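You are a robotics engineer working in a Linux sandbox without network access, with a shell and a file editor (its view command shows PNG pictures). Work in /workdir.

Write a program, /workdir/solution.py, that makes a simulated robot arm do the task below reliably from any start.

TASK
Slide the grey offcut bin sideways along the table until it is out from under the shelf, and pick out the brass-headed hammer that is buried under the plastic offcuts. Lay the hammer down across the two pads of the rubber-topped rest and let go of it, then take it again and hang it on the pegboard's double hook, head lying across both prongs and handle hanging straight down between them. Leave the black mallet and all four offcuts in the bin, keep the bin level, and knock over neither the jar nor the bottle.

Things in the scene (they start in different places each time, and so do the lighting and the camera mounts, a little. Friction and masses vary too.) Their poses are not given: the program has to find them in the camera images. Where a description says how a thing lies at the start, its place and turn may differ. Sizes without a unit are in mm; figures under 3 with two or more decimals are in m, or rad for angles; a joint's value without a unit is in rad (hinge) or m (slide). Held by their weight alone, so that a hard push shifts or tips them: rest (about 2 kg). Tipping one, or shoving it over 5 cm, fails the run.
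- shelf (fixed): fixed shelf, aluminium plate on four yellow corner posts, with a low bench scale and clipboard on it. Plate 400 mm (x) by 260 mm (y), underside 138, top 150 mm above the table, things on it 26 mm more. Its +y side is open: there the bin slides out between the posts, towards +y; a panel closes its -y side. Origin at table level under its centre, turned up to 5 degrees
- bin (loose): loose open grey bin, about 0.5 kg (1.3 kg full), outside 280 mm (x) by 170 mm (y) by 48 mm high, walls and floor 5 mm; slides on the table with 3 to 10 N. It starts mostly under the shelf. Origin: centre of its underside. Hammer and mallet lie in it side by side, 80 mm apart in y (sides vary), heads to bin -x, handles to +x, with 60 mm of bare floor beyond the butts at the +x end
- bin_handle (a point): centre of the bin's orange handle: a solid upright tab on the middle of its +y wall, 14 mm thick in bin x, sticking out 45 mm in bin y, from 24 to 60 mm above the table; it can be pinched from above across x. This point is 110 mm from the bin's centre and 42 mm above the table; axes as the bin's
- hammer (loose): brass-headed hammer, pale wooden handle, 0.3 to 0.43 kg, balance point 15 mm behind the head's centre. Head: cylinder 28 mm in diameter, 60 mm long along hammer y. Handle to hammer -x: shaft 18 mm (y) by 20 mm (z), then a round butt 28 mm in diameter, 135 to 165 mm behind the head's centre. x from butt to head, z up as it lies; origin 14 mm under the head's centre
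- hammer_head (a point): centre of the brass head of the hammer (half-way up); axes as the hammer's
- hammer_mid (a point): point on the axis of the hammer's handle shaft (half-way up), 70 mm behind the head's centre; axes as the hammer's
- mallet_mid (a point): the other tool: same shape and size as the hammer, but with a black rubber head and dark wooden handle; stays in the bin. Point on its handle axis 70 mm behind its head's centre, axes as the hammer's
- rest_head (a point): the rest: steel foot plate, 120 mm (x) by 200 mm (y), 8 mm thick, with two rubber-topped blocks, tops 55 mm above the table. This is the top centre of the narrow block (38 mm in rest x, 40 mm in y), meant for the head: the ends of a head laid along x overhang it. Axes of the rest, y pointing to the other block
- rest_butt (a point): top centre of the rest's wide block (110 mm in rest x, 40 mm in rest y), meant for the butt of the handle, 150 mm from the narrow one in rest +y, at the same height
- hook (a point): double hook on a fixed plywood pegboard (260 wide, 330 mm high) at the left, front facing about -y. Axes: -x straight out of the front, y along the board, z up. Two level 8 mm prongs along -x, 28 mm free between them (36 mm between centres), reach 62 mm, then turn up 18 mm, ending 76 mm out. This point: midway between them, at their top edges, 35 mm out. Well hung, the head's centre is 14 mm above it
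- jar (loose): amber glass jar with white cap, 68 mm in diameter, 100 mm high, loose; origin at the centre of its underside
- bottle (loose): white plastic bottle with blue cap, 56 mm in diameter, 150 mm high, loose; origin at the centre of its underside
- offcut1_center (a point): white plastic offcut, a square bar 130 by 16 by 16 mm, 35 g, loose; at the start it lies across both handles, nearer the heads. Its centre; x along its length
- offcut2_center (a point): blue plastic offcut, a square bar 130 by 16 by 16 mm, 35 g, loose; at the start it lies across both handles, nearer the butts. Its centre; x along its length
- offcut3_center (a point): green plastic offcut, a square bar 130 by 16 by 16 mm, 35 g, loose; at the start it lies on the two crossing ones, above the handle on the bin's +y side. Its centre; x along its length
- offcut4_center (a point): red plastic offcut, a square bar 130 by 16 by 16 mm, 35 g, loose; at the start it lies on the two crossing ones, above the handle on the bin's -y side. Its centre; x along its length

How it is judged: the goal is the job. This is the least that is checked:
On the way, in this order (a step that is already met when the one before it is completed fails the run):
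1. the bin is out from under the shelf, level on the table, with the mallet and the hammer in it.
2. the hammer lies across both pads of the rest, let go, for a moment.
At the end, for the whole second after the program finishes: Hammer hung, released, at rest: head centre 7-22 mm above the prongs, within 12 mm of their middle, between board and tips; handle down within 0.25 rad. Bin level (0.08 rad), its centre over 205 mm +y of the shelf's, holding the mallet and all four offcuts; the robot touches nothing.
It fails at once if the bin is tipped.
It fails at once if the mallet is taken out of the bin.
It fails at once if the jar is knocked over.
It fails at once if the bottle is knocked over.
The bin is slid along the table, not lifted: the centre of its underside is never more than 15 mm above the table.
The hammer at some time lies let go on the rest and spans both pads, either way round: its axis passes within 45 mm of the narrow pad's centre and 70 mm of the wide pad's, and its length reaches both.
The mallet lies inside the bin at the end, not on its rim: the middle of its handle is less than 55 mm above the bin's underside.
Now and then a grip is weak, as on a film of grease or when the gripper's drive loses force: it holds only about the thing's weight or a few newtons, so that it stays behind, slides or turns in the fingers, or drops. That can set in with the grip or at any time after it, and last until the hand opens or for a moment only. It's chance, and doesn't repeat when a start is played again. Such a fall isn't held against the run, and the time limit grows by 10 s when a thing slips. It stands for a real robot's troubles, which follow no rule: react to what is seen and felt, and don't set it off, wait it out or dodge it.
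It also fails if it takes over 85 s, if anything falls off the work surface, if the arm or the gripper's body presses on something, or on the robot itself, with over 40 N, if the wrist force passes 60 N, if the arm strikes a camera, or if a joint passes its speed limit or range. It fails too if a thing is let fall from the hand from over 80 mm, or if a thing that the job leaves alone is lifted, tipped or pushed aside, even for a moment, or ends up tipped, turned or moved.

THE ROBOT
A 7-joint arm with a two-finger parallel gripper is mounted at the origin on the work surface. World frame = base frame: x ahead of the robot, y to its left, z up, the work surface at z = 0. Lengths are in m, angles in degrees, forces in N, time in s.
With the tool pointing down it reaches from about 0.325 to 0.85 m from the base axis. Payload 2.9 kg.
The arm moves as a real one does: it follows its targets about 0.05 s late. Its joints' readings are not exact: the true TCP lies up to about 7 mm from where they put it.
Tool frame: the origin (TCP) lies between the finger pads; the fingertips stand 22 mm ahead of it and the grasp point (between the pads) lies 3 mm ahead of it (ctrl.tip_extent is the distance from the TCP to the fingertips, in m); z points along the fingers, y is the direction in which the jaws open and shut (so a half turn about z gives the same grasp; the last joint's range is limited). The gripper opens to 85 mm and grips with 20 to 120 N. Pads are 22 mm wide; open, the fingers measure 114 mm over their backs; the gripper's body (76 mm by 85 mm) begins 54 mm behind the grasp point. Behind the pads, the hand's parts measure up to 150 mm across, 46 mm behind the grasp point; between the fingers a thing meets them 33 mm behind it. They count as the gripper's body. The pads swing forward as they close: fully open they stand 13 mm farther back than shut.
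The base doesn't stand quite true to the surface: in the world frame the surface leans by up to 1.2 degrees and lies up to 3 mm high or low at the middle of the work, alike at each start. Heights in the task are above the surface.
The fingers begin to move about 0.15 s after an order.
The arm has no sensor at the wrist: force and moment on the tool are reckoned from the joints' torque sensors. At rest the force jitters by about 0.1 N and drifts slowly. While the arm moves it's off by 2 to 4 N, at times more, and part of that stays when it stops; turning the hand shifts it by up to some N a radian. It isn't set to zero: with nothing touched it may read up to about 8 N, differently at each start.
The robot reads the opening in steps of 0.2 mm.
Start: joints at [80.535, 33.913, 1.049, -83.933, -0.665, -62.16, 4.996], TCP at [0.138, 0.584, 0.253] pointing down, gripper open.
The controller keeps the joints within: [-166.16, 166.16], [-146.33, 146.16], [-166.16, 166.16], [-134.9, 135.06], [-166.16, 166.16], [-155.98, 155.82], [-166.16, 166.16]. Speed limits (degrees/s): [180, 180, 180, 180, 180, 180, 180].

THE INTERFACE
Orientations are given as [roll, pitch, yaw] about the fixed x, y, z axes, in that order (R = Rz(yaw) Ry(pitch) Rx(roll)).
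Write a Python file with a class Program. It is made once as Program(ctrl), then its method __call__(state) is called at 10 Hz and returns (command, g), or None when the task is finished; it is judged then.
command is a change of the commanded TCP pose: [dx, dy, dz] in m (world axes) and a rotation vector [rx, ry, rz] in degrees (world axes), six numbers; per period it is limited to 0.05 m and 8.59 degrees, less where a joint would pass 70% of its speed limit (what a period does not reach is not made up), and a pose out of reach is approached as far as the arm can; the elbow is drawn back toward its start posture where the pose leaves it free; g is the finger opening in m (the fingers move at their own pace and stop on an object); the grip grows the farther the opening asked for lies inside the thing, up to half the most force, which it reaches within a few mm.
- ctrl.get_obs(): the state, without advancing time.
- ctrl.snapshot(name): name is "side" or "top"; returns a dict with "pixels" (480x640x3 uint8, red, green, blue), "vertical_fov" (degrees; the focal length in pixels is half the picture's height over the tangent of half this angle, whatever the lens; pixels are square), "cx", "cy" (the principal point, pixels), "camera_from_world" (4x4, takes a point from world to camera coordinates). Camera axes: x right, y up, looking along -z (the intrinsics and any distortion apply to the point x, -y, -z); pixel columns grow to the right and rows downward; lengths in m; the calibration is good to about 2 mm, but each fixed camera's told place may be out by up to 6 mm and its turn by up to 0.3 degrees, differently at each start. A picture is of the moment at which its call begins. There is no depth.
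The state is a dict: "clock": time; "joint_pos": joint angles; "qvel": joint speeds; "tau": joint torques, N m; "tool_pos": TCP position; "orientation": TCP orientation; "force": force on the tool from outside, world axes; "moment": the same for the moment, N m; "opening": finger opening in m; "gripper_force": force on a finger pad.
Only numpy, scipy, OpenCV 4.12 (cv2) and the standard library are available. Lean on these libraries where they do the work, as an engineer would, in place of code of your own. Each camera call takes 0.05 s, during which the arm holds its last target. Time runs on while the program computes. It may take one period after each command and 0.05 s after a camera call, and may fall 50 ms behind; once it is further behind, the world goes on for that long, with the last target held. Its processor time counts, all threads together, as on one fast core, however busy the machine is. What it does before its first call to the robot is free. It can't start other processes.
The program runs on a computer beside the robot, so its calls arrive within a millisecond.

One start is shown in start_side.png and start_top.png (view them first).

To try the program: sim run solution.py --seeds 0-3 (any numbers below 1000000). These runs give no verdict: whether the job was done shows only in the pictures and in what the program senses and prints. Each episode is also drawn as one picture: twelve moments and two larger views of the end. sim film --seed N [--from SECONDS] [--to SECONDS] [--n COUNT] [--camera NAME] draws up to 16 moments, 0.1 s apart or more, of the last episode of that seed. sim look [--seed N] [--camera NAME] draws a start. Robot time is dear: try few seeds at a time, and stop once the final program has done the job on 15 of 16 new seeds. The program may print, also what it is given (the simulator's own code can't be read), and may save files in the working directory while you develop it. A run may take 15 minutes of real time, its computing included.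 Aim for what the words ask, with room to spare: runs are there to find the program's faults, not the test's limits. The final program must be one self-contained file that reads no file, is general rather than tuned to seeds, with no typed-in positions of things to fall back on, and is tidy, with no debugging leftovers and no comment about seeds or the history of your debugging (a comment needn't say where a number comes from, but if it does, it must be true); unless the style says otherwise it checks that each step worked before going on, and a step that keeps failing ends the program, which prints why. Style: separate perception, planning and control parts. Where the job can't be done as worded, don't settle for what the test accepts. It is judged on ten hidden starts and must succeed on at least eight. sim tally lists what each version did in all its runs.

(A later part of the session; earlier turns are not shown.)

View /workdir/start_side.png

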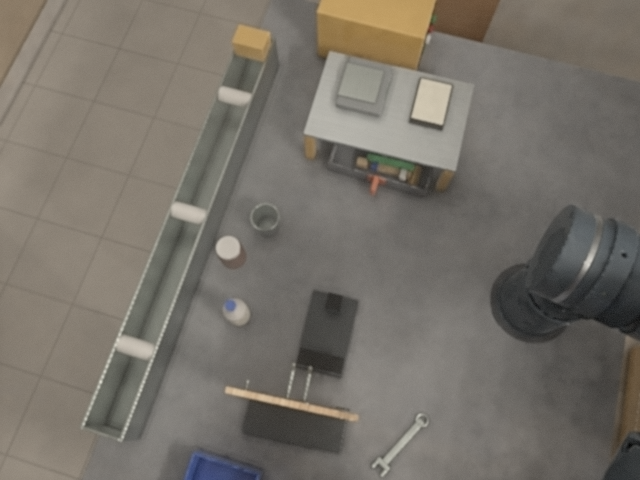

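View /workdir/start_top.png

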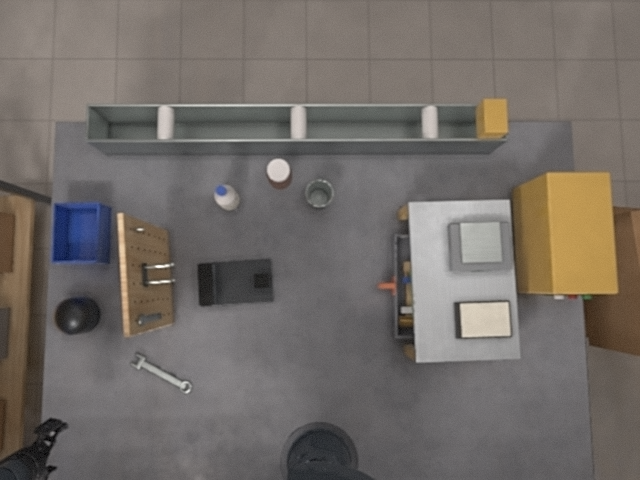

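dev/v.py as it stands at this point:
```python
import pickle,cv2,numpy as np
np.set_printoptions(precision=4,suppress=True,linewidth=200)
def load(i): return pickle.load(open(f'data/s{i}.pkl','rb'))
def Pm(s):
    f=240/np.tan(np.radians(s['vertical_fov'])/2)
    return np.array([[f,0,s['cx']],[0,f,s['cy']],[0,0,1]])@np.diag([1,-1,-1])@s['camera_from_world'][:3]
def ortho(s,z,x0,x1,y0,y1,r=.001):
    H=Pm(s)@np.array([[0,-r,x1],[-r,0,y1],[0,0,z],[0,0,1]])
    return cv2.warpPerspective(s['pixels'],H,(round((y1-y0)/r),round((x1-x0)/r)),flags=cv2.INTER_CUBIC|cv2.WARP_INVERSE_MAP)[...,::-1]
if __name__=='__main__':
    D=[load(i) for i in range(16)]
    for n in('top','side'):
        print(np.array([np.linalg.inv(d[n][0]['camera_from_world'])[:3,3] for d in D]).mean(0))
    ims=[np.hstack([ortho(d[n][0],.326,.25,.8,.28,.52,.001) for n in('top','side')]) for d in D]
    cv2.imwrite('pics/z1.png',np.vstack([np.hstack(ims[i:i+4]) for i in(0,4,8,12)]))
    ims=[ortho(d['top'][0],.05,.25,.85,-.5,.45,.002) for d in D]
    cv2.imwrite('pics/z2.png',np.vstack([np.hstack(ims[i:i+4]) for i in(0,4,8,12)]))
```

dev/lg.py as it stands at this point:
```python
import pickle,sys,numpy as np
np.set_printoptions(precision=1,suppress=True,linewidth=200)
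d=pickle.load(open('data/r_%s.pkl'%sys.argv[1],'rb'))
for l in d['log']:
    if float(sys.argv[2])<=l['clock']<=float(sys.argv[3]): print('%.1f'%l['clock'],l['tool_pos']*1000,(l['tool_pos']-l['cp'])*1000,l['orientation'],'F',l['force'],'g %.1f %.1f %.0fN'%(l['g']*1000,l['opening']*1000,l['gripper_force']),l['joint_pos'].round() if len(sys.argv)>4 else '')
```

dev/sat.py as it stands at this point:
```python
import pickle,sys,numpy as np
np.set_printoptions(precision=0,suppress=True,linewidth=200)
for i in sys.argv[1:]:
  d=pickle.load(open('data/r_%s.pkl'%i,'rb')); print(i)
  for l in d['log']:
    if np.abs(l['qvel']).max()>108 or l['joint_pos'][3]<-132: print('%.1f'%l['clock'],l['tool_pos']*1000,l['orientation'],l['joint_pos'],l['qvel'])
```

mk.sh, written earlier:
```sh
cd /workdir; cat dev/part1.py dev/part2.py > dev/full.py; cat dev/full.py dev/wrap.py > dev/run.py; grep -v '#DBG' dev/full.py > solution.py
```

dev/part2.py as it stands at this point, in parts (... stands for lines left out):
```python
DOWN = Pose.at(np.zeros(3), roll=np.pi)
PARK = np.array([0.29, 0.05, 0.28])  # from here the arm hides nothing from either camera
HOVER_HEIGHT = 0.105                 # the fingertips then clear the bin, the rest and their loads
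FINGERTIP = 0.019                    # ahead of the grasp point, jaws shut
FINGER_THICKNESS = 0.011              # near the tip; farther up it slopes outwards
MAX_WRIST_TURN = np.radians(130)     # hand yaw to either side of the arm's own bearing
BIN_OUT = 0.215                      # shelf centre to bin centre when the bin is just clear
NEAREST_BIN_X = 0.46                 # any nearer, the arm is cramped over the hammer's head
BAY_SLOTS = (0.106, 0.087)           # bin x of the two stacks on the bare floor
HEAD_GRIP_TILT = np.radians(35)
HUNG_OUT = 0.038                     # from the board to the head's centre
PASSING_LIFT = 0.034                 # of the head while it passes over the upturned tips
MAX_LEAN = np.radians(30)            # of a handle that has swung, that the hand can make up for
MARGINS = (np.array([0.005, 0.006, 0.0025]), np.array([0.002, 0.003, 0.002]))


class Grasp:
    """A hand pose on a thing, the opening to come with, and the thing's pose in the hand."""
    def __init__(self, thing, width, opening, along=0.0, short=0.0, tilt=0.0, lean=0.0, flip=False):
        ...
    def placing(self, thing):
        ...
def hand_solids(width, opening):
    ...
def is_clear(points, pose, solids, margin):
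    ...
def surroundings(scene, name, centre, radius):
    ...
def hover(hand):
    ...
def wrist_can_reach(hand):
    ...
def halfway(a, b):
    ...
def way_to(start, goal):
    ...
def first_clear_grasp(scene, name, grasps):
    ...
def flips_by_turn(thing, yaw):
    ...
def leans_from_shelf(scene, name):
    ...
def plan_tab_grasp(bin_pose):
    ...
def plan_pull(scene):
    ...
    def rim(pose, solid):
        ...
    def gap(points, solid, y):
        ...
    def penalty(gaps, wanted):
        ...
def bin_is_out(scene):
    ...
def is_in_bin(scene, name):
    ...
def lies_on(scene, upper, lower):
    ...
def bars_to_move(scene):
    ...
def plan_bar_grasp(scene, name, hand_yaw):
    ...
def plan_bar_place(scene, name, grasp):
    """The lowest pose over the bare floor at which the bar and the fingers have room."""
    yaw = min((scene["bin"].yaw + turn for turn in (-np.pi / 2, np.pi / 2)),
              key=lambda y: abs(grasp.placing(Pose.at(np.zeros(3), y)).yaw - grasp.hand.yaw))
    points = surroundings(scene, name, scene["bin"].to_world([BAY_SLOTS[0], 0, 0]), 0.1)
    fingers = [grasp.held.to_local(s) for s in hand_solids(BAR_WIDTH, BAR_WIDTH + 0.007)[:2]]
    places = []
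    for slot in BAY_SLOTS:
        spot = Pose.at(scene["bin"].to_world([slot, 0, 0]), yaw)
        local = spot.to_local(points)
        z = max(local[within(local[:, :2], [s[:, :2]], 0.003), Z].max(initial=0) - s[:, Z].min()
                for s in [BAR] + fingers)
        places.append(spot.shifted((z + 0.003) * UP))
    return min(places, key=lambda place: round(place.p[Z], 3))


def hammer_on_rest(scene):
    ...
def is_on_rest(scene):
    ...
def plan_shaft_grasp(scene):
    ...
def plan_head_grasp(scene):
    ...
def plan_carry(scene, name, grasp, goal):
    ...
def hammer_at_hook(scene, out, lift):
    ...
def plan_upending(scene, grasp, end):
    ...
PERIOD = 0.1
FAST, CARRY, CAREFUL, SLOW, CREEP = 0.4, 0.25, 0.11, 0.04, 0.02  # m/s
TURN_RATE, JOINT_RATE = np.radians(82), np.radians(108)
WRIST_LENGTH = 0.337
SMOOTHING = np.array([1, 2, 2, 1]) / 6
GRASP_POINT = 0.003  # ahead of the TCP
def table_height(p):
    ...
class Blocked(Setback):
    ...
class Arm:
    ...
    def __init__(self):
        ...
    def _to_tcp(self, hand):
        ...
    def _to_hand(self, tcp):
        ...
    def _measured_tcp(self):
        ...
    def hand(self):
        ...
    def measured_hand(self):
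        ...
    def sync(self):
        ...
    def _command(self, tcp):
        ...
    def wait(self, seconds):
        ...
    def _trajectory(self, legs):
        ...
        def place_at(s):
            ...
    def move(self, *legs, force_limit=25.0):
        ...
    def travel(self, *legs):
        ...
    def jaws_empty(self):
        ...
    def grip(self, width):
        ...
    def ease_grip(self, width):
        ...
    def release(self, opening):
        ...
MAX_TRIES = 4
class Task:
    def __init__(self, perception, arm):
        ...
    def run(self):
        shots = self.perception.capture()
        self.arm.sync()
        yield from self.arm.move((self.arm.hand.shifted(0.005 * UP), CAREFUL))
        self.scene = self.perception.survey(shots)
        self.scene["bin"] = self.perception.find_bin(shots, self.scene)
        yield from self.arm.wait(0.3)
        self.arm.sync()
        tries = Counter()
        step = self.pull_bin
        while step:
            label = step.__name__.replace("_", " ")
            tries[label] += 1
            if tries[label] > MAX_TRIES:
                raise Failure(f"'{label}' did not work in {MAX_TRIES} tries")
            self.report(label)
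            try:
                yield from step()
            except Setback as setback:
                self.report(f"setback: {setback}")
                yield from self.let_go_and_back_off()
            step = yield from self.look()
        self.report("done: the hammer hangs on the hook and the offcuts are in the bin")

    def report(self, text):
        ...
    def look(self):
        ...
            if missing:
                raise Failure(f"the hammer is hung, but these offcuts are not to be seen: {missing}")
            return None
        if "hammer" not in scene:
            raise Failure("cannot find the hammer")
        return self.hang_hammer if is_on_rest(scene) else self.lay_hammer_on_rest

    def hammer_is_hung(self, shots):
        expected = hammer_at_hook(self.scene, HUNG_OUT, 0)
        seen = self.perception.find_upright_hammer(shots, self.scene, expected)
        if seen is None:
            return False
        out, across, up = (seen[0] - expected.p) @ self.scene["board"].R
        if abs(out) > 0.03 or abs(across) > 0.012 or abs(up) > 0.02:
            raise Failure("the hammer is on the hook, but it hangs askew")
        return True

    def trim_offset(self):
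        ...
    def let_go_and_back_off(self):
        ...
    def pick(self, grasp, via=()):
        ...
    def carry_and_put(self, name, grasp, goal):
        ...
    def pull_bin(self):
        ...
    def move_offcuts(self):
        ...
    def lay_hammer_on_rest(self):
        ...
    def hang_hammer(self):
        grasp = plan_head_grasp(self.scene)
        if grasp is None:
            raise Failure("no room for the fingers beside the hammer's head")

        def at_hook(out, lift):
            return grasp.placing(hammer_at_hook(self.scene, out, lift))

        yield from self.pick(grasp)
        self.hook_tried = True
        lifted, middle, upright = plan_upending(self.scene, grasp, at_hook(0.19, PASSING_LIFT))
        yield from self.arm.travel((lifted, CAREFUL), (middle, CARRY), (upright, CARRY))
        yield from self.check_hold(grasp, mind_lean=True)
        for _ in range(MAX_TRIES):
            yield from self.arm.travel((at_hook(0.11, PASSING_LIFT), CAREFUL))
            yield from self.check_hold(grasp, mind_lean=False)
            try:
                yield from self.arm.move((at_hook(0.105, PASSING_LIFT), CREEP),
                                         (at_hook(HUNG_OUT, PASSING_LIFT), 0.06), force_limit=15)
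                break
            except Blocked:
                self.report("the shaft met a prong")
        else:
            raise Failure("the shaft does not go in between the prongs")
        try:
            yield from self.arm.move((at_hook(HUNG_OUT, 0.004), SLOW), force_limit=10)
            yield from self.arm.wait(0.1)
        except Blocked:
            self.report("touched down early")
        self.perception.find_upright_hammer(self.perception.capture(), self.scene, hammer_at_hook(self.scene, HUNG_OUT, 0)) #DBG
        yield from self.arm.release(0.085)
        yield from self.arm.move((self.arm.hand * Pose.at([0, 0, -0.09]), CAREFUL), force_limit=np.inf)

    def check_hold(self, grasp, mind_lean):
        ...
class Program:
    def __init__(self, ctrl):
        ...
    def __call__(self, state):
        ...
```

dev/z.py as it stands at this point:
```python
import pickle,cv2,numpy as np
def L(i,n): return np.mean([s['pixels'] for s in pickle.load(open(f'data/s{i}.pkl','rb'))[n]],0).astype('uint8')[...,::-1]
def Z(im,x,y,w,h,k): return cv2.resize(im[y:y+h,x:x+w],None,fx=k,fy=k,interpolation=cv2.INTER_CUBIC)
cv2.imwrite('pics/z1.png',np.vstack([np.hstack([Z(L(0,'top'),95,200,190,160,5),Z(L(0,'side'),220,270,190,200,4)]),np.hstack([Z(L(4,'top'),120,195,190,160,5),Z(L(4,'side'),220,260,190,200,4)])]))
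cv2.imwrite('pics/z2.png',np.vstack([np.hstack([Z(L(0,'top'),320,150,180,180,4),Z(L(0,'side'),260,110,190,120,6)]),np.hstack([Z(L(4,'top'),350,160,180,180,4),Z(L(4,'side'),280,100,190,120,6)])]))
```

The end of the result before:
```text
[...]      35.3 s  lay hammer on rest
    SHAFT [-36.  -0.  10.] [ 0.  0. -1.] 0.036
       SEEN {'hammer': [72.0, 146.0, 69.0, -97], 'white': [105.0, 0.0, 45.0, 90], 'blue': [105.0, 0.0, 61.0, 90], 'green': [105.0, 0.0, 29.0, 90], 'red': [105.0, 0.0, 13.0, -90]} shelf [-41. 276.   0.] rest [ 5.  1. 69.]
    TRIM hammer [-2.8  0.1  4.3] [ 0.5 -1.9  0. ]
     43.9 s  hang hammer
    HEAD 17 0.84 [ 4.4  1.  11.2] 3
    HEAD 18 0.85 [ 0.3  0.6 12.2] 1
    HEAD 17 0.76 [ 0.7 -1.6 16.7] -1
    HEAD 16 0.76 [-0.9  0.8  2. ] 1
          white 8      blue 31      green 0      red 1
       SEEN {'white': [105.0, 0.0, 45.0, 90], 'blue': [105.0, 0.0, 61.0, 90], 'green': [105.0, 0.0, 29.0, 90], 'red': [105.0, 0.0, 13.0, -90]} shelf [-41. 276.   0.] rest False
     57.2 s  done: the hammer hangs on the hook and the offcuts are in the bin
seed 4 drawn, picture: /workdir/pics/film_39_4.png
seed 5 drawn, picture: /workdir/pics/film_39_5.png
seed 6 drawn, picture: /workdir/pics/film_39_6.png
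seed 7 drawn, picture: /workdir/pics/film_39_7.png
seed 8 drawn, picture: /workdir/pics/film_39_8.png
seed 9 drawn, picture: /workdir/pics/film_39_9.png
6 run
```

```bash
cd /workdir; python3 - <<'E'
s=open('dev/part2.py').read()
s=s.replace("BAY_SLOTS = (0.106, 0.087)           # bin x of the two stacks on the bare floor","BAY_SLOTS = (0.107, 0.087, 0.084)    # bin x of places for offcuts on the bare floor")
s=s.replace("[s[:, :2]], 0.003), Z]","[s[:, :2]], 0.0025), Z]")
s=s.replace("PASSING_LIFT = 0.034                 # of the head while it passes over the upturned tips","""PASSING_LIFT = 0.028                 # of the head while it passes over the upturned tips
RELEASE_LIFT = -0.002                # at the hook the head rides some 9 mm higher than planned""")
s=s.replace("at_hook(HUNG_OUT, 0.004)","at_hook(HUNG_OUT, RELEASE_LIFT)")
open('dev/part2.py','w').write(s)
E
cat > dev/weak.py <<'E'
import pickle,sys,glob,os,numpy as np,cv2
sys.path.insert(0,'dev'); from v import *
rows=[]
for f in sorted(glob.glob('data/r_*'),key=os.path.getmtime)[-int(sys.argv[1]):]:
    d=pickle.load(open(f,'rb')); L=d['log']; out=[]; 
    for a,l in zip(L,L[1:]):
        if l['g']<l['opening']-.003 and abs(l['opening']-a['opening'])<.002 and 0<l['gripper_force']<40: out.append('%.1f:%.0fN/w%.0f/z%.0f'%(l['clock'],l['gripper_force'],l['opening']*1000,l['tool_pos'][2]*1000))
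    print(f,len(out),out[:3],out[-2:])
    s=d['snaps'][-1]
    if 'post' in s:
        b=s['scene']['board'][0]; ims=[ortho(k,.15,b[0]-.05,b[0]+.05,b[1]-.09,b[1]+.03,.001).astype(float) for k in [s['shots'][0]]+s['post']]
        rows.append(np.hstack(ims+[128+4*(i-np.mean(ims,0)) for i in ims[:6]]))
cv2.imwrite('pics/z2.png',np.vstack(rows).clip(0,255).astype('uint8'))
E
python3 dev/weak.py 10
```

View /workdir/pics/z2.png

```text
data/r_0094664.pkl 29 ['13.0:16N/w16/z77', '13.1:16N/w16/z87', '13.2:16N/w16/z96'] ['32.6:14N/w16/z93', '32.7:14N/w16/z82']
data/r_1152938.pkl 2 ['32.5:21N/w15/z91', '32.6:20N/w15/z81'] ['32.5:21N/w15/z91', '32.6:20N/w15/z81']
data/r_0134889.pkl 3 ['39.5:17N/w18/z27', '39.6:15N/w18/z30', '39.7:7N/w18/z43'] ['39.6:15N/w18/z30', '39.7:7N/w18/z43']
data/r_1645083.pkl 3 ['47.4:17N/w60/z64', '47.5:13N/w60/z68', '47.6:7N/w60/z82'] ['47.5:13N/w60/z68', '47.6:7N/w60/z82']
data/r_0134097.pkl 16 ['25.9:19N/w15/z53', '26.0:10N/w16/z57', '26.1:10N/w16/z69'] ['27.3:10N/w16/z90', '47.7:31N/w60/z65']
data/r_0407036.pkl 2 ['31.5:30N/w15/z52', '31.6:2N/w16/z54'] ['31.5:30N/w15/z52', '31.6:2N/w16/z54']
data/r_0684270.pkl 3 ['39.4:11N/w18/z28', '39.5:8N/w18/z32', '39.6:2N/w18/z44'] ['39.5:8N/w18/z32', '39.6:2N/w18/z44']
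data/r_3582838.pkl 4 ['5.3:17N/w14/z44', '5.4:16N/w14/z44', '5.5:12N/w14/z43'] ['5.5:12N/w14/z43', '5.6:9N/w13/z44']
data/r_0355776.pkl 0 [] []
data/r_0864700.pkl 0 [] []
```

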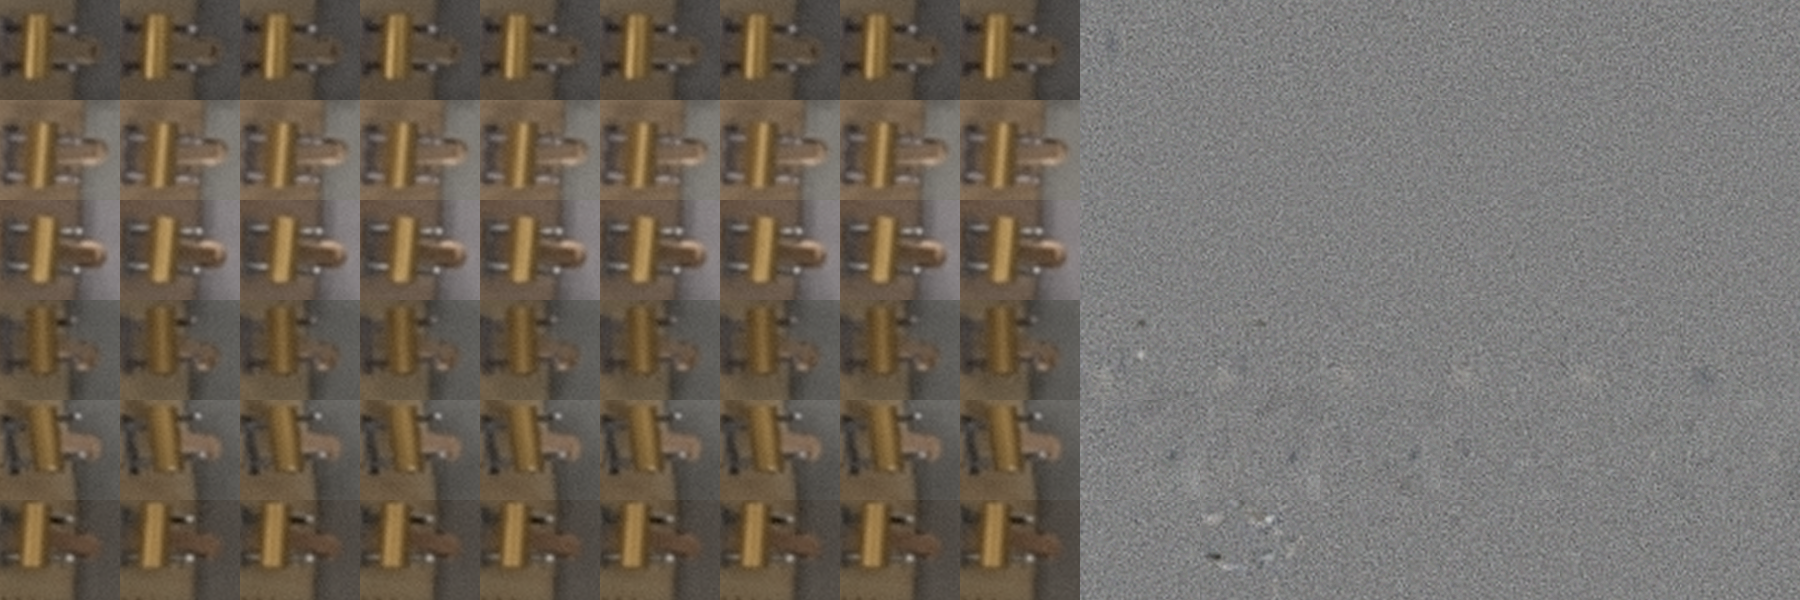

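```bash
cd /workdir; python3 - <<'E'
s=open('dev/part1.py').read()
s+='''
    def handle_moved(self, before, after, hammer):
        """Whether the picture of a hanging hammer's butt has changed between two captures."""
        spot = hammer.to_world(surface([BUTT], 0.003) * [1, 1.5, 2])
        views = [self.views(shots, hammer.p[Y])[0] for shots in (before, after)]
        change = cv2.GaussianBlur(grey(views[1]) - grey(views[0]), (0, 0), 1.2)
        print("MOVED", np.ptp(views[0].read(change, spot))) #DBG
        return np.ptp(views[0].read(change, spot)) > 9
'''
open('dev/part1.py','w').write(s)
s=open('dev/part2.py').read()
s=s.replace('''        self.report("done:''','''        yield from self.wait_until_still()
        self.report("done:''')
s=s.replace('''    def hammer_is_hung''','''    def wait_until_still(self):
        """Give a swinging handle a few seconds to come to rest."""
        hung, before = hammer_at_hook(self.scene, HUNG_OUT, 0), self.perception.capture()
        for _ in range(12):
            yield from self.arm.wait(0.3)
            after = self.perception.capture()
            if not self.perception.handle_moved(before, after, hung):
                return
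            before = after
        self.report("the handle is still swinging a little")

    def hammer_is_hung''')
open('dev/part2.py','w').write(s)
E
sh dev/mk.sh
cat > dev/inj.py <<'E'

_Q = Program
class Program(_Q):
    left=None; n=0
    def __call__(s, st):
        r=super().__call__(st)
        if r is None: return r
        w=s.arm.opening; kind='bar' if abs(w-.009)<1e-4 else 'shaft' if abs(w-.011)<1e-4 else 'head' if abs(w-.053)<1e-4 else None
        if s.left is None and kind==KIND and s.arm.holding:
            s.n+=1
            if s.n>=TICK: s.left=3; print('INJECT at',st['clock'],st['tool_pos'])
        if s.left: s.left-=1; return r[0],w+.025
        return r
E
cat > dev/inj.sh <<'E'
cd /workdir; f=dev/inj_$1_$2.py; (cat dev/run.py; echo "KIND='$1';TICK=$2"; cat dev/inj.py) > $f; sim run $f --seeds $3 | grep -v -e 'hammer [0-9]* *white' -e BASE | cut -c1-270 > out_$1_$2.txt; cat out_$1_$2.txt
E
sh dev/inj.sh shaft 17 10; sh dev/inj.sh head 16 11; sh dev/inj.sh bar 10 12
```

```text
seed 10: ran (68.49 s, 0.69 s of it while the program computed)
  peaks (forces smoothed over 0.04 s; joint_speed as a share of its limit): {'wrist_N': 32.04, 'joint_speed': 0.63}
  printed:
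    ID 1263671
      0.9 s  pull bin
       SEEN {'hammer': [-96.0, 41.0, 19.0, 179], 'white': [-62.0, -7.0, 37.0, 89], 'blue': [24.0, -3.0, 37.0, 90], 'green': [-21.0, 35.0, 53.0, 178], 'red': [-17.0, -46.0, 53.0, 5]} shelf [-29. 267.   0.] rest [ -14. -165.   19.]
    TRIM bin [ 1.   5.3 -2.1] [-1.3 -2.   0. ]
      9.8 s  move offcuts
    BAR green [-21.  35.  69.] [ 0.  0. -1.] 0.042 [107.   0.  16.]
    BAR red [-17. -46.  71.] [ 0. -0. -1.] 0.042 [87.  0. 25.]
    BAR white [-62.  -7.  55.] [ 0. -0. -1.] 0.042 [107.   0.  32.]
    BAR blue [24. -3. 53.] [ 0. -0. -1.] 0.042 [87.  0. 43.]
       SEEN {'hammer': [-94.0, 41.0, 19.0, 179], 'white': [107.0, -0.0, 29.0, 90], 'blue': [87.0, -0.0, 29.0, 90], 'green': [107.0, -0.0, 13.0, 90], 'red': [87.0, -0.0, 13.0, 90]} shelf [-28. 267.   0.] rest [ -12. -165.   19.]
     36.1 s  lay hammer on rest
    SHAFT [-36.  -0.  10.] [ 0.  0. -1.] 0.042
    INJECT at 41.1167 [0.4830342  0.07236117 0.11547379]
       SEEN {'hammer': [-88.0, 122.0, 23.0, -90], 'white': [107.0, -0.0, 29.0, 90], 'blue': [87.0, 0.0, 29.0, 90], 'green': [107.0, -0.0, 13.0, 90], 'red': [87.0, 0.0, 13.0, 90]} shelf [-29. 267.   0.] rest [ -9. -84.  23.]
    TRIM hammer [16.8 82.6 51.4] [-0.7 -2.   0. ]
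     44.7 s  lay hammer on rest
    SHAFT [-36.  -0.  10.] [ 0.04  0.55 -0.83] 0.042
     50.5 s  touched down early
       SEEN {'hammer': [-69.0, 204.0, 69.0, -93], 'white': [107.0, 2.0, 29.0, 89], 'blue': [87.0, 2.0, 29.0, 89], 'green': [107.0, 2.0, 13.0, 89], 'red': [87.0, 2.0, 13.0, 89]} shelf [-28. 263.   0.] rest [ 3. -7. 69.]
    TRIM hammer [-1.   6.5  8.5] [-0.7 -2.   0. ]
     52.3 s  hang hammer
    HEAD 16 0.77 [ 4.1  1.4 14.3] 3
    HEAD 15 0.76 [-0.  -0.2 13.9] 1
    HEAD 16 0.69 [ 1.1 -1.3  7.4] 1
    HEAD 16 0.71 [-0.1 -2.5 -0.2] -1
          white 59      blue 29      green 0      red 5
       SEEN {'white': [107.0, 2.0, 29.0, 89], 'blue': [87.0, 2.0, 29.0, 89], 'green': [107.0, 2.0, 13.0, 89], 'red': [87.0, 2.0, 13.0, 89]} shelf [-28. 263.   0.] rest False
    MOVED 4.085801
     65.9 s  done: the hammer hangs on the hook and the offcuts are in the bin
seed 10 drawn, picture: /workdir/pics/film_40_10.png
1 run
seed 11: ran (78.61 s, 0.91 s of it while the program computed)
  peaks (forces smoothed over 0.04 s; joint_speed as a share of its limit): {'wrist_N': 11.68, 'joint_speed': 0.7}
  printed:
    ID 1722797
      0.9 s  pull bin
       SEEN {'hammer': [-91.0, 43.0, 19.0, 180], 'white': [-63.0, 4.0, 37.0, 92], 'blue': [19.0, -0.0, 37.0, 90], 'green': [-18.0, 35.0, 53.0, 6], 'red': [-26.0, -41.0, 53.0, 175]} shelf [ -9. 275.   0.] rest [ -86. -202.   19.]
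    TRIM bin [-1.8  0.4  3.1] [-1.3 -2.   0. ]
      9.4 s  move offcuts
    BAR green [-18.  35.  69.] [ 0. -0. -1.] 0.042 [107.  -0.  16.]
    BAR red [-26. -41.  71.] [ 0.  0. -1.] 0.042 [87. -0. 25.]
    BAR white [-63.   4.  55.] [ 0. -0. -1.] 0.042 [107.  -0.  32.]
    BAR blue [19. -0. 53.] [ 0. -0. -1.] 0.042 [87. -0. 43.]
       SEEN {'hammer': [-92.0, 43.0, 19.0, -179], 'white': [107.0, -0.0, 29.0, 90], 'blue': [87.0, -0.0, 29.0, 90], 'green': [107.0, -0.0, 13.0, 90], 'red': [87.0, -0.0, 13.0, 90]} shelf [ -9. 275.   0.] rest [ -87. -202.   19.]
     35.4 s  lay hammer on rest
    SHAFT [-36.  -0.  10.] [ 0.  0. -1.] 0.036
       SEEN {'hammer': [-25.0, 257.0, 69.0, -82], 'white': [107.0, -0.0, 29.0, 90], 'blue': [87.0, -0.0, 29.0, 90], 'green': [107.0, -0.0, 13.0, 90], 'red': [87.0, -0.0, 13.0, 90]} shelf [ -9. 275.   0.] rest [ 5.  2. 69.]
    TRIM hammer [-2.2 -2.1  4.1] [-3.1 -1.9  0. ]
     44.1 s  hang hammer
    INJECT at 48.325 [0.40724209 0.18843253 0.21222735]
     49.2 s  setback: the load slipped out of the fingers
       SEEN {'hammer': [-73.0, 295.0, 22.0, 20], 'white': [107.0, 0.0, 29.0, 90], 'blue': [87.0, 0.0, 29.0, 90], 'green': [107.0, 0.0, 13.0, 90], 'red': [87.0, 0.0, 13.0, 90]} shelf [ -9. 275.   0.] rest [-39.  46.  22.]
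     51.4 s  lay hammer on rest
    SHAFT [36. -0. 10.] [ 0.04  0.01 -1.  ] 0.042
     57.5 s  touched down early
       SEEN {'hammer': [-30.0, 260.0, 69.0, -83], 'white': [107.0, -0.0, 29.0, 90], 'blue': [87.0, -0.0, 29.0, 90], 'green': [107.0, -0.0, 13.0, 90], 'red': [87.0, -0.0, 13.0, 90]} shelf [ -9. 275.   0.] rest [ 1.  6. 69.]
    TRIM hammer [ 1.5 -6.6 17.8] [-5.4 -2.   0. ]
     59.4 s  hang hammer
    RESYNC [-14.6  -5.    7.7]
    HEAD 18 0.75 [5.  2.6 9.6] 1
    HEAD 18 0.72 [-0.4  1.1 14.7] -1
    HEAD 17 0.71 [ 1.7 -0.9  7.9] 1
    HEAD 18 0.79 [-0.9 -2.2  5.6] 1
          white 73      blue 37      green 0      red 3
       SEEN {'white': [107.0, -0.0, 29.0, 90], 'blue': [87.0, -0.0, 29.0, 90], 'green': [107.0, -0.0, 13.0, 90], 'red': [87.0, -0.0, 13.0, 90]} shelf [ -9. 275.   0.] rest False
    MOVED 5.537717
     76.0 s  done: the hammer hangs on the hook and the offcuts are in the bin
seed 11 drawn, picture: /workdir/pics/film_41_11.png
1 run
seed 12: ran (74.22 s, 1.62 s of it while the program computed)
  peaks (forces smoothed over 0.04 s; joint_speed as a share of its limit): {'wrist_N': 25.22, 'joint_speed': 0.54}
  printed:
    ID 2201712
      0.8 s  pull bin
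       SEEN {'hammer': [-96.0, 43.0, 19.0, 179], 'white': [-62.0, -2.0, 37.0, 91], 'blue': [22.0, 6.0, 37.0, 87], 'green': [-13.0, 42.0, 53.0, -1], 'red': [-26.0, -38.0, 53.0, 4]} shelf [-35. 270.   0.] rest [ -42. -171.   19.]
    TRIM bin [-2.6  2.5 -0.6] [-1.3 -2.   0. ]
      9.7 s  move offcuts
    BAR green [-13.  42.  69.] [-0. -0. -1.] 0.042 [107.   0.  16.]
    INJECT at 13.675 [ 0.55678437 -0.03050759  0.11040108]
     14.6 s  setback: the load slipped out of the fingers
       SEEN {'hammer': [-91.0, 42.0, 19.0, -180], 'white': [-62.0, -3.0, 37.0, 91], 'blue': [22.0, 5.0, 37.0, 87], 'green': [91.0, 12.0, 33.0, 127], 'red': [-26.0, -38.0, 53.0, 4]} shelf [-35. 270.   0.] rest [ -37. -171.   19.]
     16.9 s  move offcuts
    BAR green [94.  8. 48.] [-0.18  0.26 -0.95] 0.042 [107.  -0.  16.]
    BAR red [-26. -38.  69.] [ 0. -0. -1.] 0.042 [87. -0. 27.]
    BAR white [-62.  -3.  55.] [ 0. -0. -1.] 0.042 [107.  -0.  32.]
    BAR blue [22.  5. 53.] [ 0. -0. -1.] 0.042 [87. -0. 43.]
       SEEN {'hammer': [-94.0, 44.0, 19.0, -179], 'white': [103.0, -1.0, 29.0, 89], 'blue': [83.0, -1.0, 29.0, 89], 'green': [103.0, -1.0, 13.0, 89], 'red': [83.0, -1.0, 13.0, 89]} shelf [-31. 270.   0.] rest [ -37. -171.   19.]
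     43.0 s  lay hammer on rest
    SHAFT [-36.  -0.  10.] [ 0.  0. -1.] 0.036
     47.0 s  setback: the load slipped out of the fingers
       SEEN {'hammer': [-95.0, 49.0, 19.0, -178], 'white': [103.0, -1.0, 29.0, 89], 'blue': [83.0, -0.0, 29.0, 89], 'green': [103.0, -1.0, 13.0, 89], 'red': [83.0, -0.0, 13.0, 89]} shelf [-31. 270.   0.] rest [ -38. -166.   19.]
     49.0 s  lay hammer on rest
    SHAFT [-36.  -0.  14.] [-0.  0. -1.] 0.03
       SEEN {'hammer': [-48.0, 212.0, 69.0, -96], 'white': [103.0, -1.0, 29.0, 90], 'blue': [83.0, -1.0, 29.0, 90], 'green': [103.0, -1.0, 13.0, 90], 'red': [83.0, -1.0, 13.0, 90]} shelf [-31. 271.   0.] rest [-4.  1. 69.]
    TRIM hammer [ 6.2 -1.3  4.3] [-4.  -1.9  0. ]
     57.6 s  hang hammer
    HEAD 20 0.75 [ 3.4 -3.3 10.8] 1
    HEAD 20 0.74 [-0.4 -0.2  8.1] 3
    HEAD 21 0.78 [ 1.8 -1.4  7. ] 1
    HEAD 20 0.76 [0.6 0.9 7.6] 1
          white 58      blue 31      green 0      red 3
       SEEN {'white': [103.0, -1.0, 29.0, 90], 'blue': [83.0, -1.0, 29.0, 90], 'green': [103.0, -1.0, 13.0, 90], 'red': [83.0, -1.0, 13.0, 90]} shelf [-31. 271.   0.] rest False
    MOVED 3.2995872
     71.6 s  done: the hammer hangs on the hook and the offcuts are in the bin
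seed 12 drawn, picture: /workdir/pics/film_42_12.png
1 run
```

```bash
cd /workdir; python3 dev/lg.py 1263671 4.2 7.8 | cut -c1-140; python3 dev/lg.py 1722797 56.3 57.9; python3 dev/sat.py 1722797; sim film --seed 11 --from 48 --to 58 --n 12 --camera top
```

```text
4.3 [ 576.  -156.2   52.9] [0.7 1.1 5.8] [-179.9   12.    88.1] F [1.1 3.5 2.4] g 45.0 45.0 0N 
4.4 [ 576.1 -157.2   48.2] [0.7 0.5 3.1] [-180.    12.    88.1] F [1.1 2.9 2.3] g 45.0 45.0 0N 
4.5 [ 576.5 -157.7   46.2] [1.1 0.3 2.6] [179.9  12.   88.1] F [1.  2.3 2.5] g 45.0 45.0 0N 
4.6 [ 576.9 -157.9   45.3] [1.6 0.2 2.6] [179.8  12.   88.1] F [0.1 2.3 3.2] g 45.0 45.0 0N 
4.7 [ 576.9 -158.1   44.2] [1.6 0.1 1.8] [179.8  12.   88.1] F [-0.1  2.6  2.4] g 45.0 45.0 0N 
4.8 [ 576.7 -158.2   43.3] [1.3 0.  0.9] [179.9  12.   88.1] F [-0.5  3.3  1.8] g 7.0 45.0 0N 
4.9 [ 576.5 -158.3   43.1] [ 1.2 -0.   0.7] [179.9  12.   88.1] F [-0.5  2.9  2.1] g 7.0 45.0 0N 
5.0 [ 576.6 -158.3   43.1] [ 1.3 -0.   0.7] [179.9  12.   88.1] F [-0.5  3.1  2. ] g 7.0 39.2 0N 
5.1 [ 576.5 -158.3   43.1] [ 1.2 -0.   0.7] [179.9  12.   88.1] F [-0.4  3.   2. ] g 7.0 24.2 0N 
5.2 [ 576.8 -158.3   43.4] [ 1.4 -0.1  0.7] [179.8  12.   88.1] F [ 2.1  0.8 -3.5] g 7.0 13.2 59N 
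5.3 [ 576.9 -158.2   43.2] [ 1.5 -0.8 -0.3] [179.9  12.   88.1] F [-0.1  4.5  5.8] g 7.0 13.2 61N 
5.4 [ 576.9 -158.2   43.3] [ 1.5 -4.5 -1.3] [179.8  12.   88.1] F [0.4 3.9 4.7] g 7.0 13.2 61N 
5.5 [ 576.9 -158.2   43.3] [  1.4 -11.7  -2. ] [179.8  12.   87.9] F [0.8 4.  4.5] g 7.0 13.2 61N 
5.6 [ 576.9 -156.2   43.3] [  1.3 -19.8  -2.3] [179.8  12.1  87.6] F [ 0.4 -4.   2.8] g 7.0 13.2 60N 
5.7 [ 578.4 -145.5   43.3] [  2.8 -20.   -2.3] [179.6  12.   87.5] F [-1.4 -2.7 10.6] g 7.0 13.2 61N 
5.8 [ 579.5 -133.6   43.4] [  4.6 -19.   -2.3] [179.6  12.   87.5] F [ 0.7 -2.4 11.6] g 7.0 13.2 61N 
5.9 [ 579.4 -122.4   43.5] [  5.6 -18.7  -2.3] [179.6  12.   87.2] F [ 1.4 -3.2 11.7] g 7.0 13.2 61N 
6.0 [ 578.6 -112.1   43.5] [  6.4 -19.2  -2.3] [179.6  12.1  87.1] F [ 2.2 -4.6 15.3] g 7.0 13.2 62N 
6.1 [ 577.4 -102.2   43.5] [  6.5 -20.2  -2.4] [179.7  12.2  87.1] F [ 1.6 -5.9 20.9] g 7.0 13.2 63N 
6.2 [575.8 -92.5  43.4] [  6.  -21.3  -2.6] [179.7  12.3  87.1] F [ 2.3 -7.2 26.7] g 7.0 13.2 63N 
6.3 [574.3 -82.4  43.4] [  4.8 -22.1  -2.7] [179.7  12.3  87. ] F [ 2.  -8.1 27.9] g 7.0 13.2 63N 
6.4 [573.3 -71.2  43.5] [  3.5 -21.8  -2.6] [179.7  12.3  87. ] F [ 0.6 -5.8 26.2] g 7.0 13.2 63N 
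6.5 [572.9 -60.2  43.6] [  2.5 -21.7  -2.7] [179.8  12.3  87. ] F [ 0.8 -7.9 27.7] g 7.0 13.2 63N 
6.6 [572.  -49.8  43.6] [  1.6 -22.2  -2.7] [179.9  12.3  87. ] F [ 2.1 -7.5 26.9] g 7.0 13.2 63N 
6.7 [570.7 -39.6  43.6] [  1.6 -22.7  -2.7] [180.   12.4  86.9] F [ 0.7 -7.8 26.5] g 7.0 13.2 63N 
6.8 [569.6 -29.3  43.6] [  2.7 -23.   -2.8] [-180.    12.4   86.9] F [ 0.7 -8.  27.8] g 7.0 13.2 63N 
6.9 [568.7 -18.4  43.6] [  3.9 -22.8  -2.9] [180.   12.4  86.9] F [ 0.8 -8.  29.9] g 7.0 13.2 64N 
7.0 [568.   -7.3  43.7] [  4.1 -22.4  -2.9] [179.9  12.4  86.9] F [ 1.1 -8.9 31.2] g 7.0 13.2 64N 
7.1 [566.9   3.3  43.7] [  2.8 -22.6  -3. ] [179.9  12.4  87. ] F [ 2.4 -8.6 31.6] g 7.0 13.2 64N 
7.2 [564.8  13.1  43.7] [  0.2 -22.   -3. ] [180.   12.5  87. ] F [ 3.3 -7.5 30. ] g 7.0 13.2 64N 
7.3 [562.9  22.2  43.8] [ -2.  -18.3  -2.9] [-179.9   12.5   86.8] F [-0.2 -6.8 26.5] g 7.0 13.2 63N 
7.4 [563.   30.   44.1] [ -2.  -12.4  -2.7] [-179.9   12.5   86.7] F [-0.6 -2.6 16.7] g 7.0 13.2 62N 
7.5 [563.2  33.5  44.2] [-1.8 -8.8 -2.6] [-180.    12.5   86.6] F [ 0.7 -2.4 13.4] g 7.0 13.2 61N 
7.6 [563.2  34.1  44.1] [-1.8 -8.2 -2.6] [-180.    12.5   86.6] F [-0.2 -4.1 16. ] g 7.0 13.2 62N 
7.7 [563.2  34.2  44.1] [-1.8 -8.1 -2.7] [-180.    12.4   86.5] F [ 0.2 -5.3 17.7] g 28.0 13.2 62N 
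7.8 [563.2  34.7  44.1] [-1.8 -7.6 -2.7] [-180.    12.4   86.5] F [ 0.6 -6.  20.4] g 28.0 13.2 62N 
56.4 [461.7 186.  122.7] [-6.   2.2  5.1] [-179.5   -0.1  -70.3] F [-2.4  5.3 -4.6] g 11.0 16.5 58N 
56.5 [467.5 186.3 123.5] [-3.3  2.4 10.1] [-179.5    0.1  -77.6] F [-1.9  4.7 -4.3] g 11.0 16.5 58N 
56.5 [471.7 187.8 121.7] [-0.3  3.9 14.7] [-179.5    0.3  -82.8] F [-1.5  4.3 -2.7] g 11.0 16.5 57N 
56.6 [471.2 188.5 116.7] [-0.9  4.5 14.8] [-179.9    0.2  -85.5] F [-1.1  6.  -3.9] g 11.0 16.1 62N 
56.8 [472.6 188.  111.4] [ 0.4  4.  11.2] [180.    0.3 -86.8] F [-2.   4.  -3.8] g 11.0 16.1 62N 
56.9 [476.1 190.6 105.8] [4.  6.6 6.2] [-179.7    0.5  -86.8] F [-0.8  5.6 -4.9] g 17.0 16.1 62N 
57.0 [474.  186.9 102.4] [1.9 2.9 4.5] [-180.     0.2  -86.9] F [-2.1  5.1 -4.5] g 17.0 16.1 62N 
57.0 [472.9 184.7  99.2] [0.8 0.7 4.1] [179.8  -0.  -87. ] F [-1.5  5.3 -3.3] g 17.0 17.1 30N 
57.1 [472.8 184.   96.1] [0.7 0.1 4.3] [179.8  -0.1 -87. ] F [-1.5  5.2 -4.7] g 17.0 17.1 29N 
57.2 [472.8 183.8  92.9] [ 0.6 -0.2  4.4] [179.8  -0.1 -87. ] F [-2.3  6.  -4.9] g 17.0 17.1 29N 
57.4 [472.9 183.7  89.9] [ 0.8 -0.3  4.7] [179.8  -0.1 -87. ] F [-1.4  5.5 -4.3] g 17.0 17.1 29N 
57.5 [473.1 184.1  87.4] [ 0.9  0.2 -7.8] [179.9  -0.  -87. ] F [-5.7  8.9  9.1] g 17.0 17.1 31N 
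57.5 [473.3 184.1  86.7] [ 1.2  0.1 -8.4] [179.9  -0.1 -87. ] F [-3.5  9.3  2.5] g 34.0 17.1 30N 
57.6 [477.6 183.6  94.2] [ 5.5 -0.4 -1. ] [-179.4   -0.1  -86.9] F [-0.2  5.8 -2.7] g 34.0 17.1 29N 
57.8 [475.3 183.7  95.1] [ 3.2 -0.3 -0.1] [-179.8   -0.1  -87. ] F [-2.1  6.3 -2. ] g 34.0 23.1 0N 
57.9 [473.9 183.8  95. ] [ 1.8 -0.2 -3.5] [-180.    -0.1  -87. ] F [-0.5  6.8 -1. ] g 34.0 34.0 0N 
1722797
60.6 [350.  74. 215.] [-178.  -12.  -24.] [  45.   14.  -20. -132.   -7.  -25.   56.] [ -8.  11.   6. -12. -10.  40. -69.]
60.7 [358.  78. 208.] [-178.  -14.  -16.] [  44.   16.  -19. -133.   -8.  -21.   49.] [ -8.  13.   3.  -9.  -0.  40. -79.]
60.8 [367.  81. 200.] [-179.  -15.   -7.] [  43.   17.  -19. -134.   -8.  -17.   40.] [-14.  14.   5.  -5.  14.  38. -98.]
60.9 [375.  85. 192.] [-180.  -16.    1.] [  41.   18.  -18. -134.   -5.  -13.   28.] [ -35.    8.   20.   -2.   45.   29. -124.]
61.0 [381.  88. 184.] [-180.  -17.    7.] [  37.   18.  -15. -134.    0.  -11.   16.] [ -53.   -1.   36.   -1.   58.   14. -126.]
61.1 [384.  90. 176.] [-179.  -17.   12.] [  31.   18.  -10. -135.    7.  -10.    3.] [ -66.   -4.   47.   -0.   64.    4. -126.]
61.2 [388.  92. 170.] [-178.  -18.   16.] [  24.   18.   -5. -135.   13.  -10.   -9.] [ -71.   -7.   52.   -0.   65.    0. -126.]
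61.3 [394.  95. 167.] [-178.  -19.   20.] [  17.   17.   -0. -135.   19.  -10.  -22.] [ -73.   -5.   54.    0.   64.    0. -126.]
61.4 [401.  96. 163.] [-177.  -20.   24.] [   9.   17.    5. -135.   26.  -10.  -35.] [ -75.   -1.   55.    0.   61.   -7. -126.]
61.5 [404.  98. 158.] [-177.  -21.   29.] [   2.   17.   11. -135.   32.  -11.  -47.] [ -78.   -0.   58.    0.   54.  -12. -126.]
61.6 [411. 100. 155.] [-177.  -22.   34.] [  -6.   17.   17. -135.   36.  -13.  -60.] [ -83.    7.   66.    1.   41.  -14. -126.]
61.7 [415. 103. 147.] [-176.  -24.   41.] [ -14.   18.   23. -134.   40.  -14.  -72.] [ -69.   19.   53.    6.   23.  -22. -118.]
61.8 [422. 105. 139.] [-176.  -25.   48.] [ -20.   21.   28. -133.   41.  -17.  -82.] [-44.  28.  31.  18.   0. -26. -95.]
picture: /workdir/pics/part_0_11.png
```

View /workdir/pics/part_0_11.png

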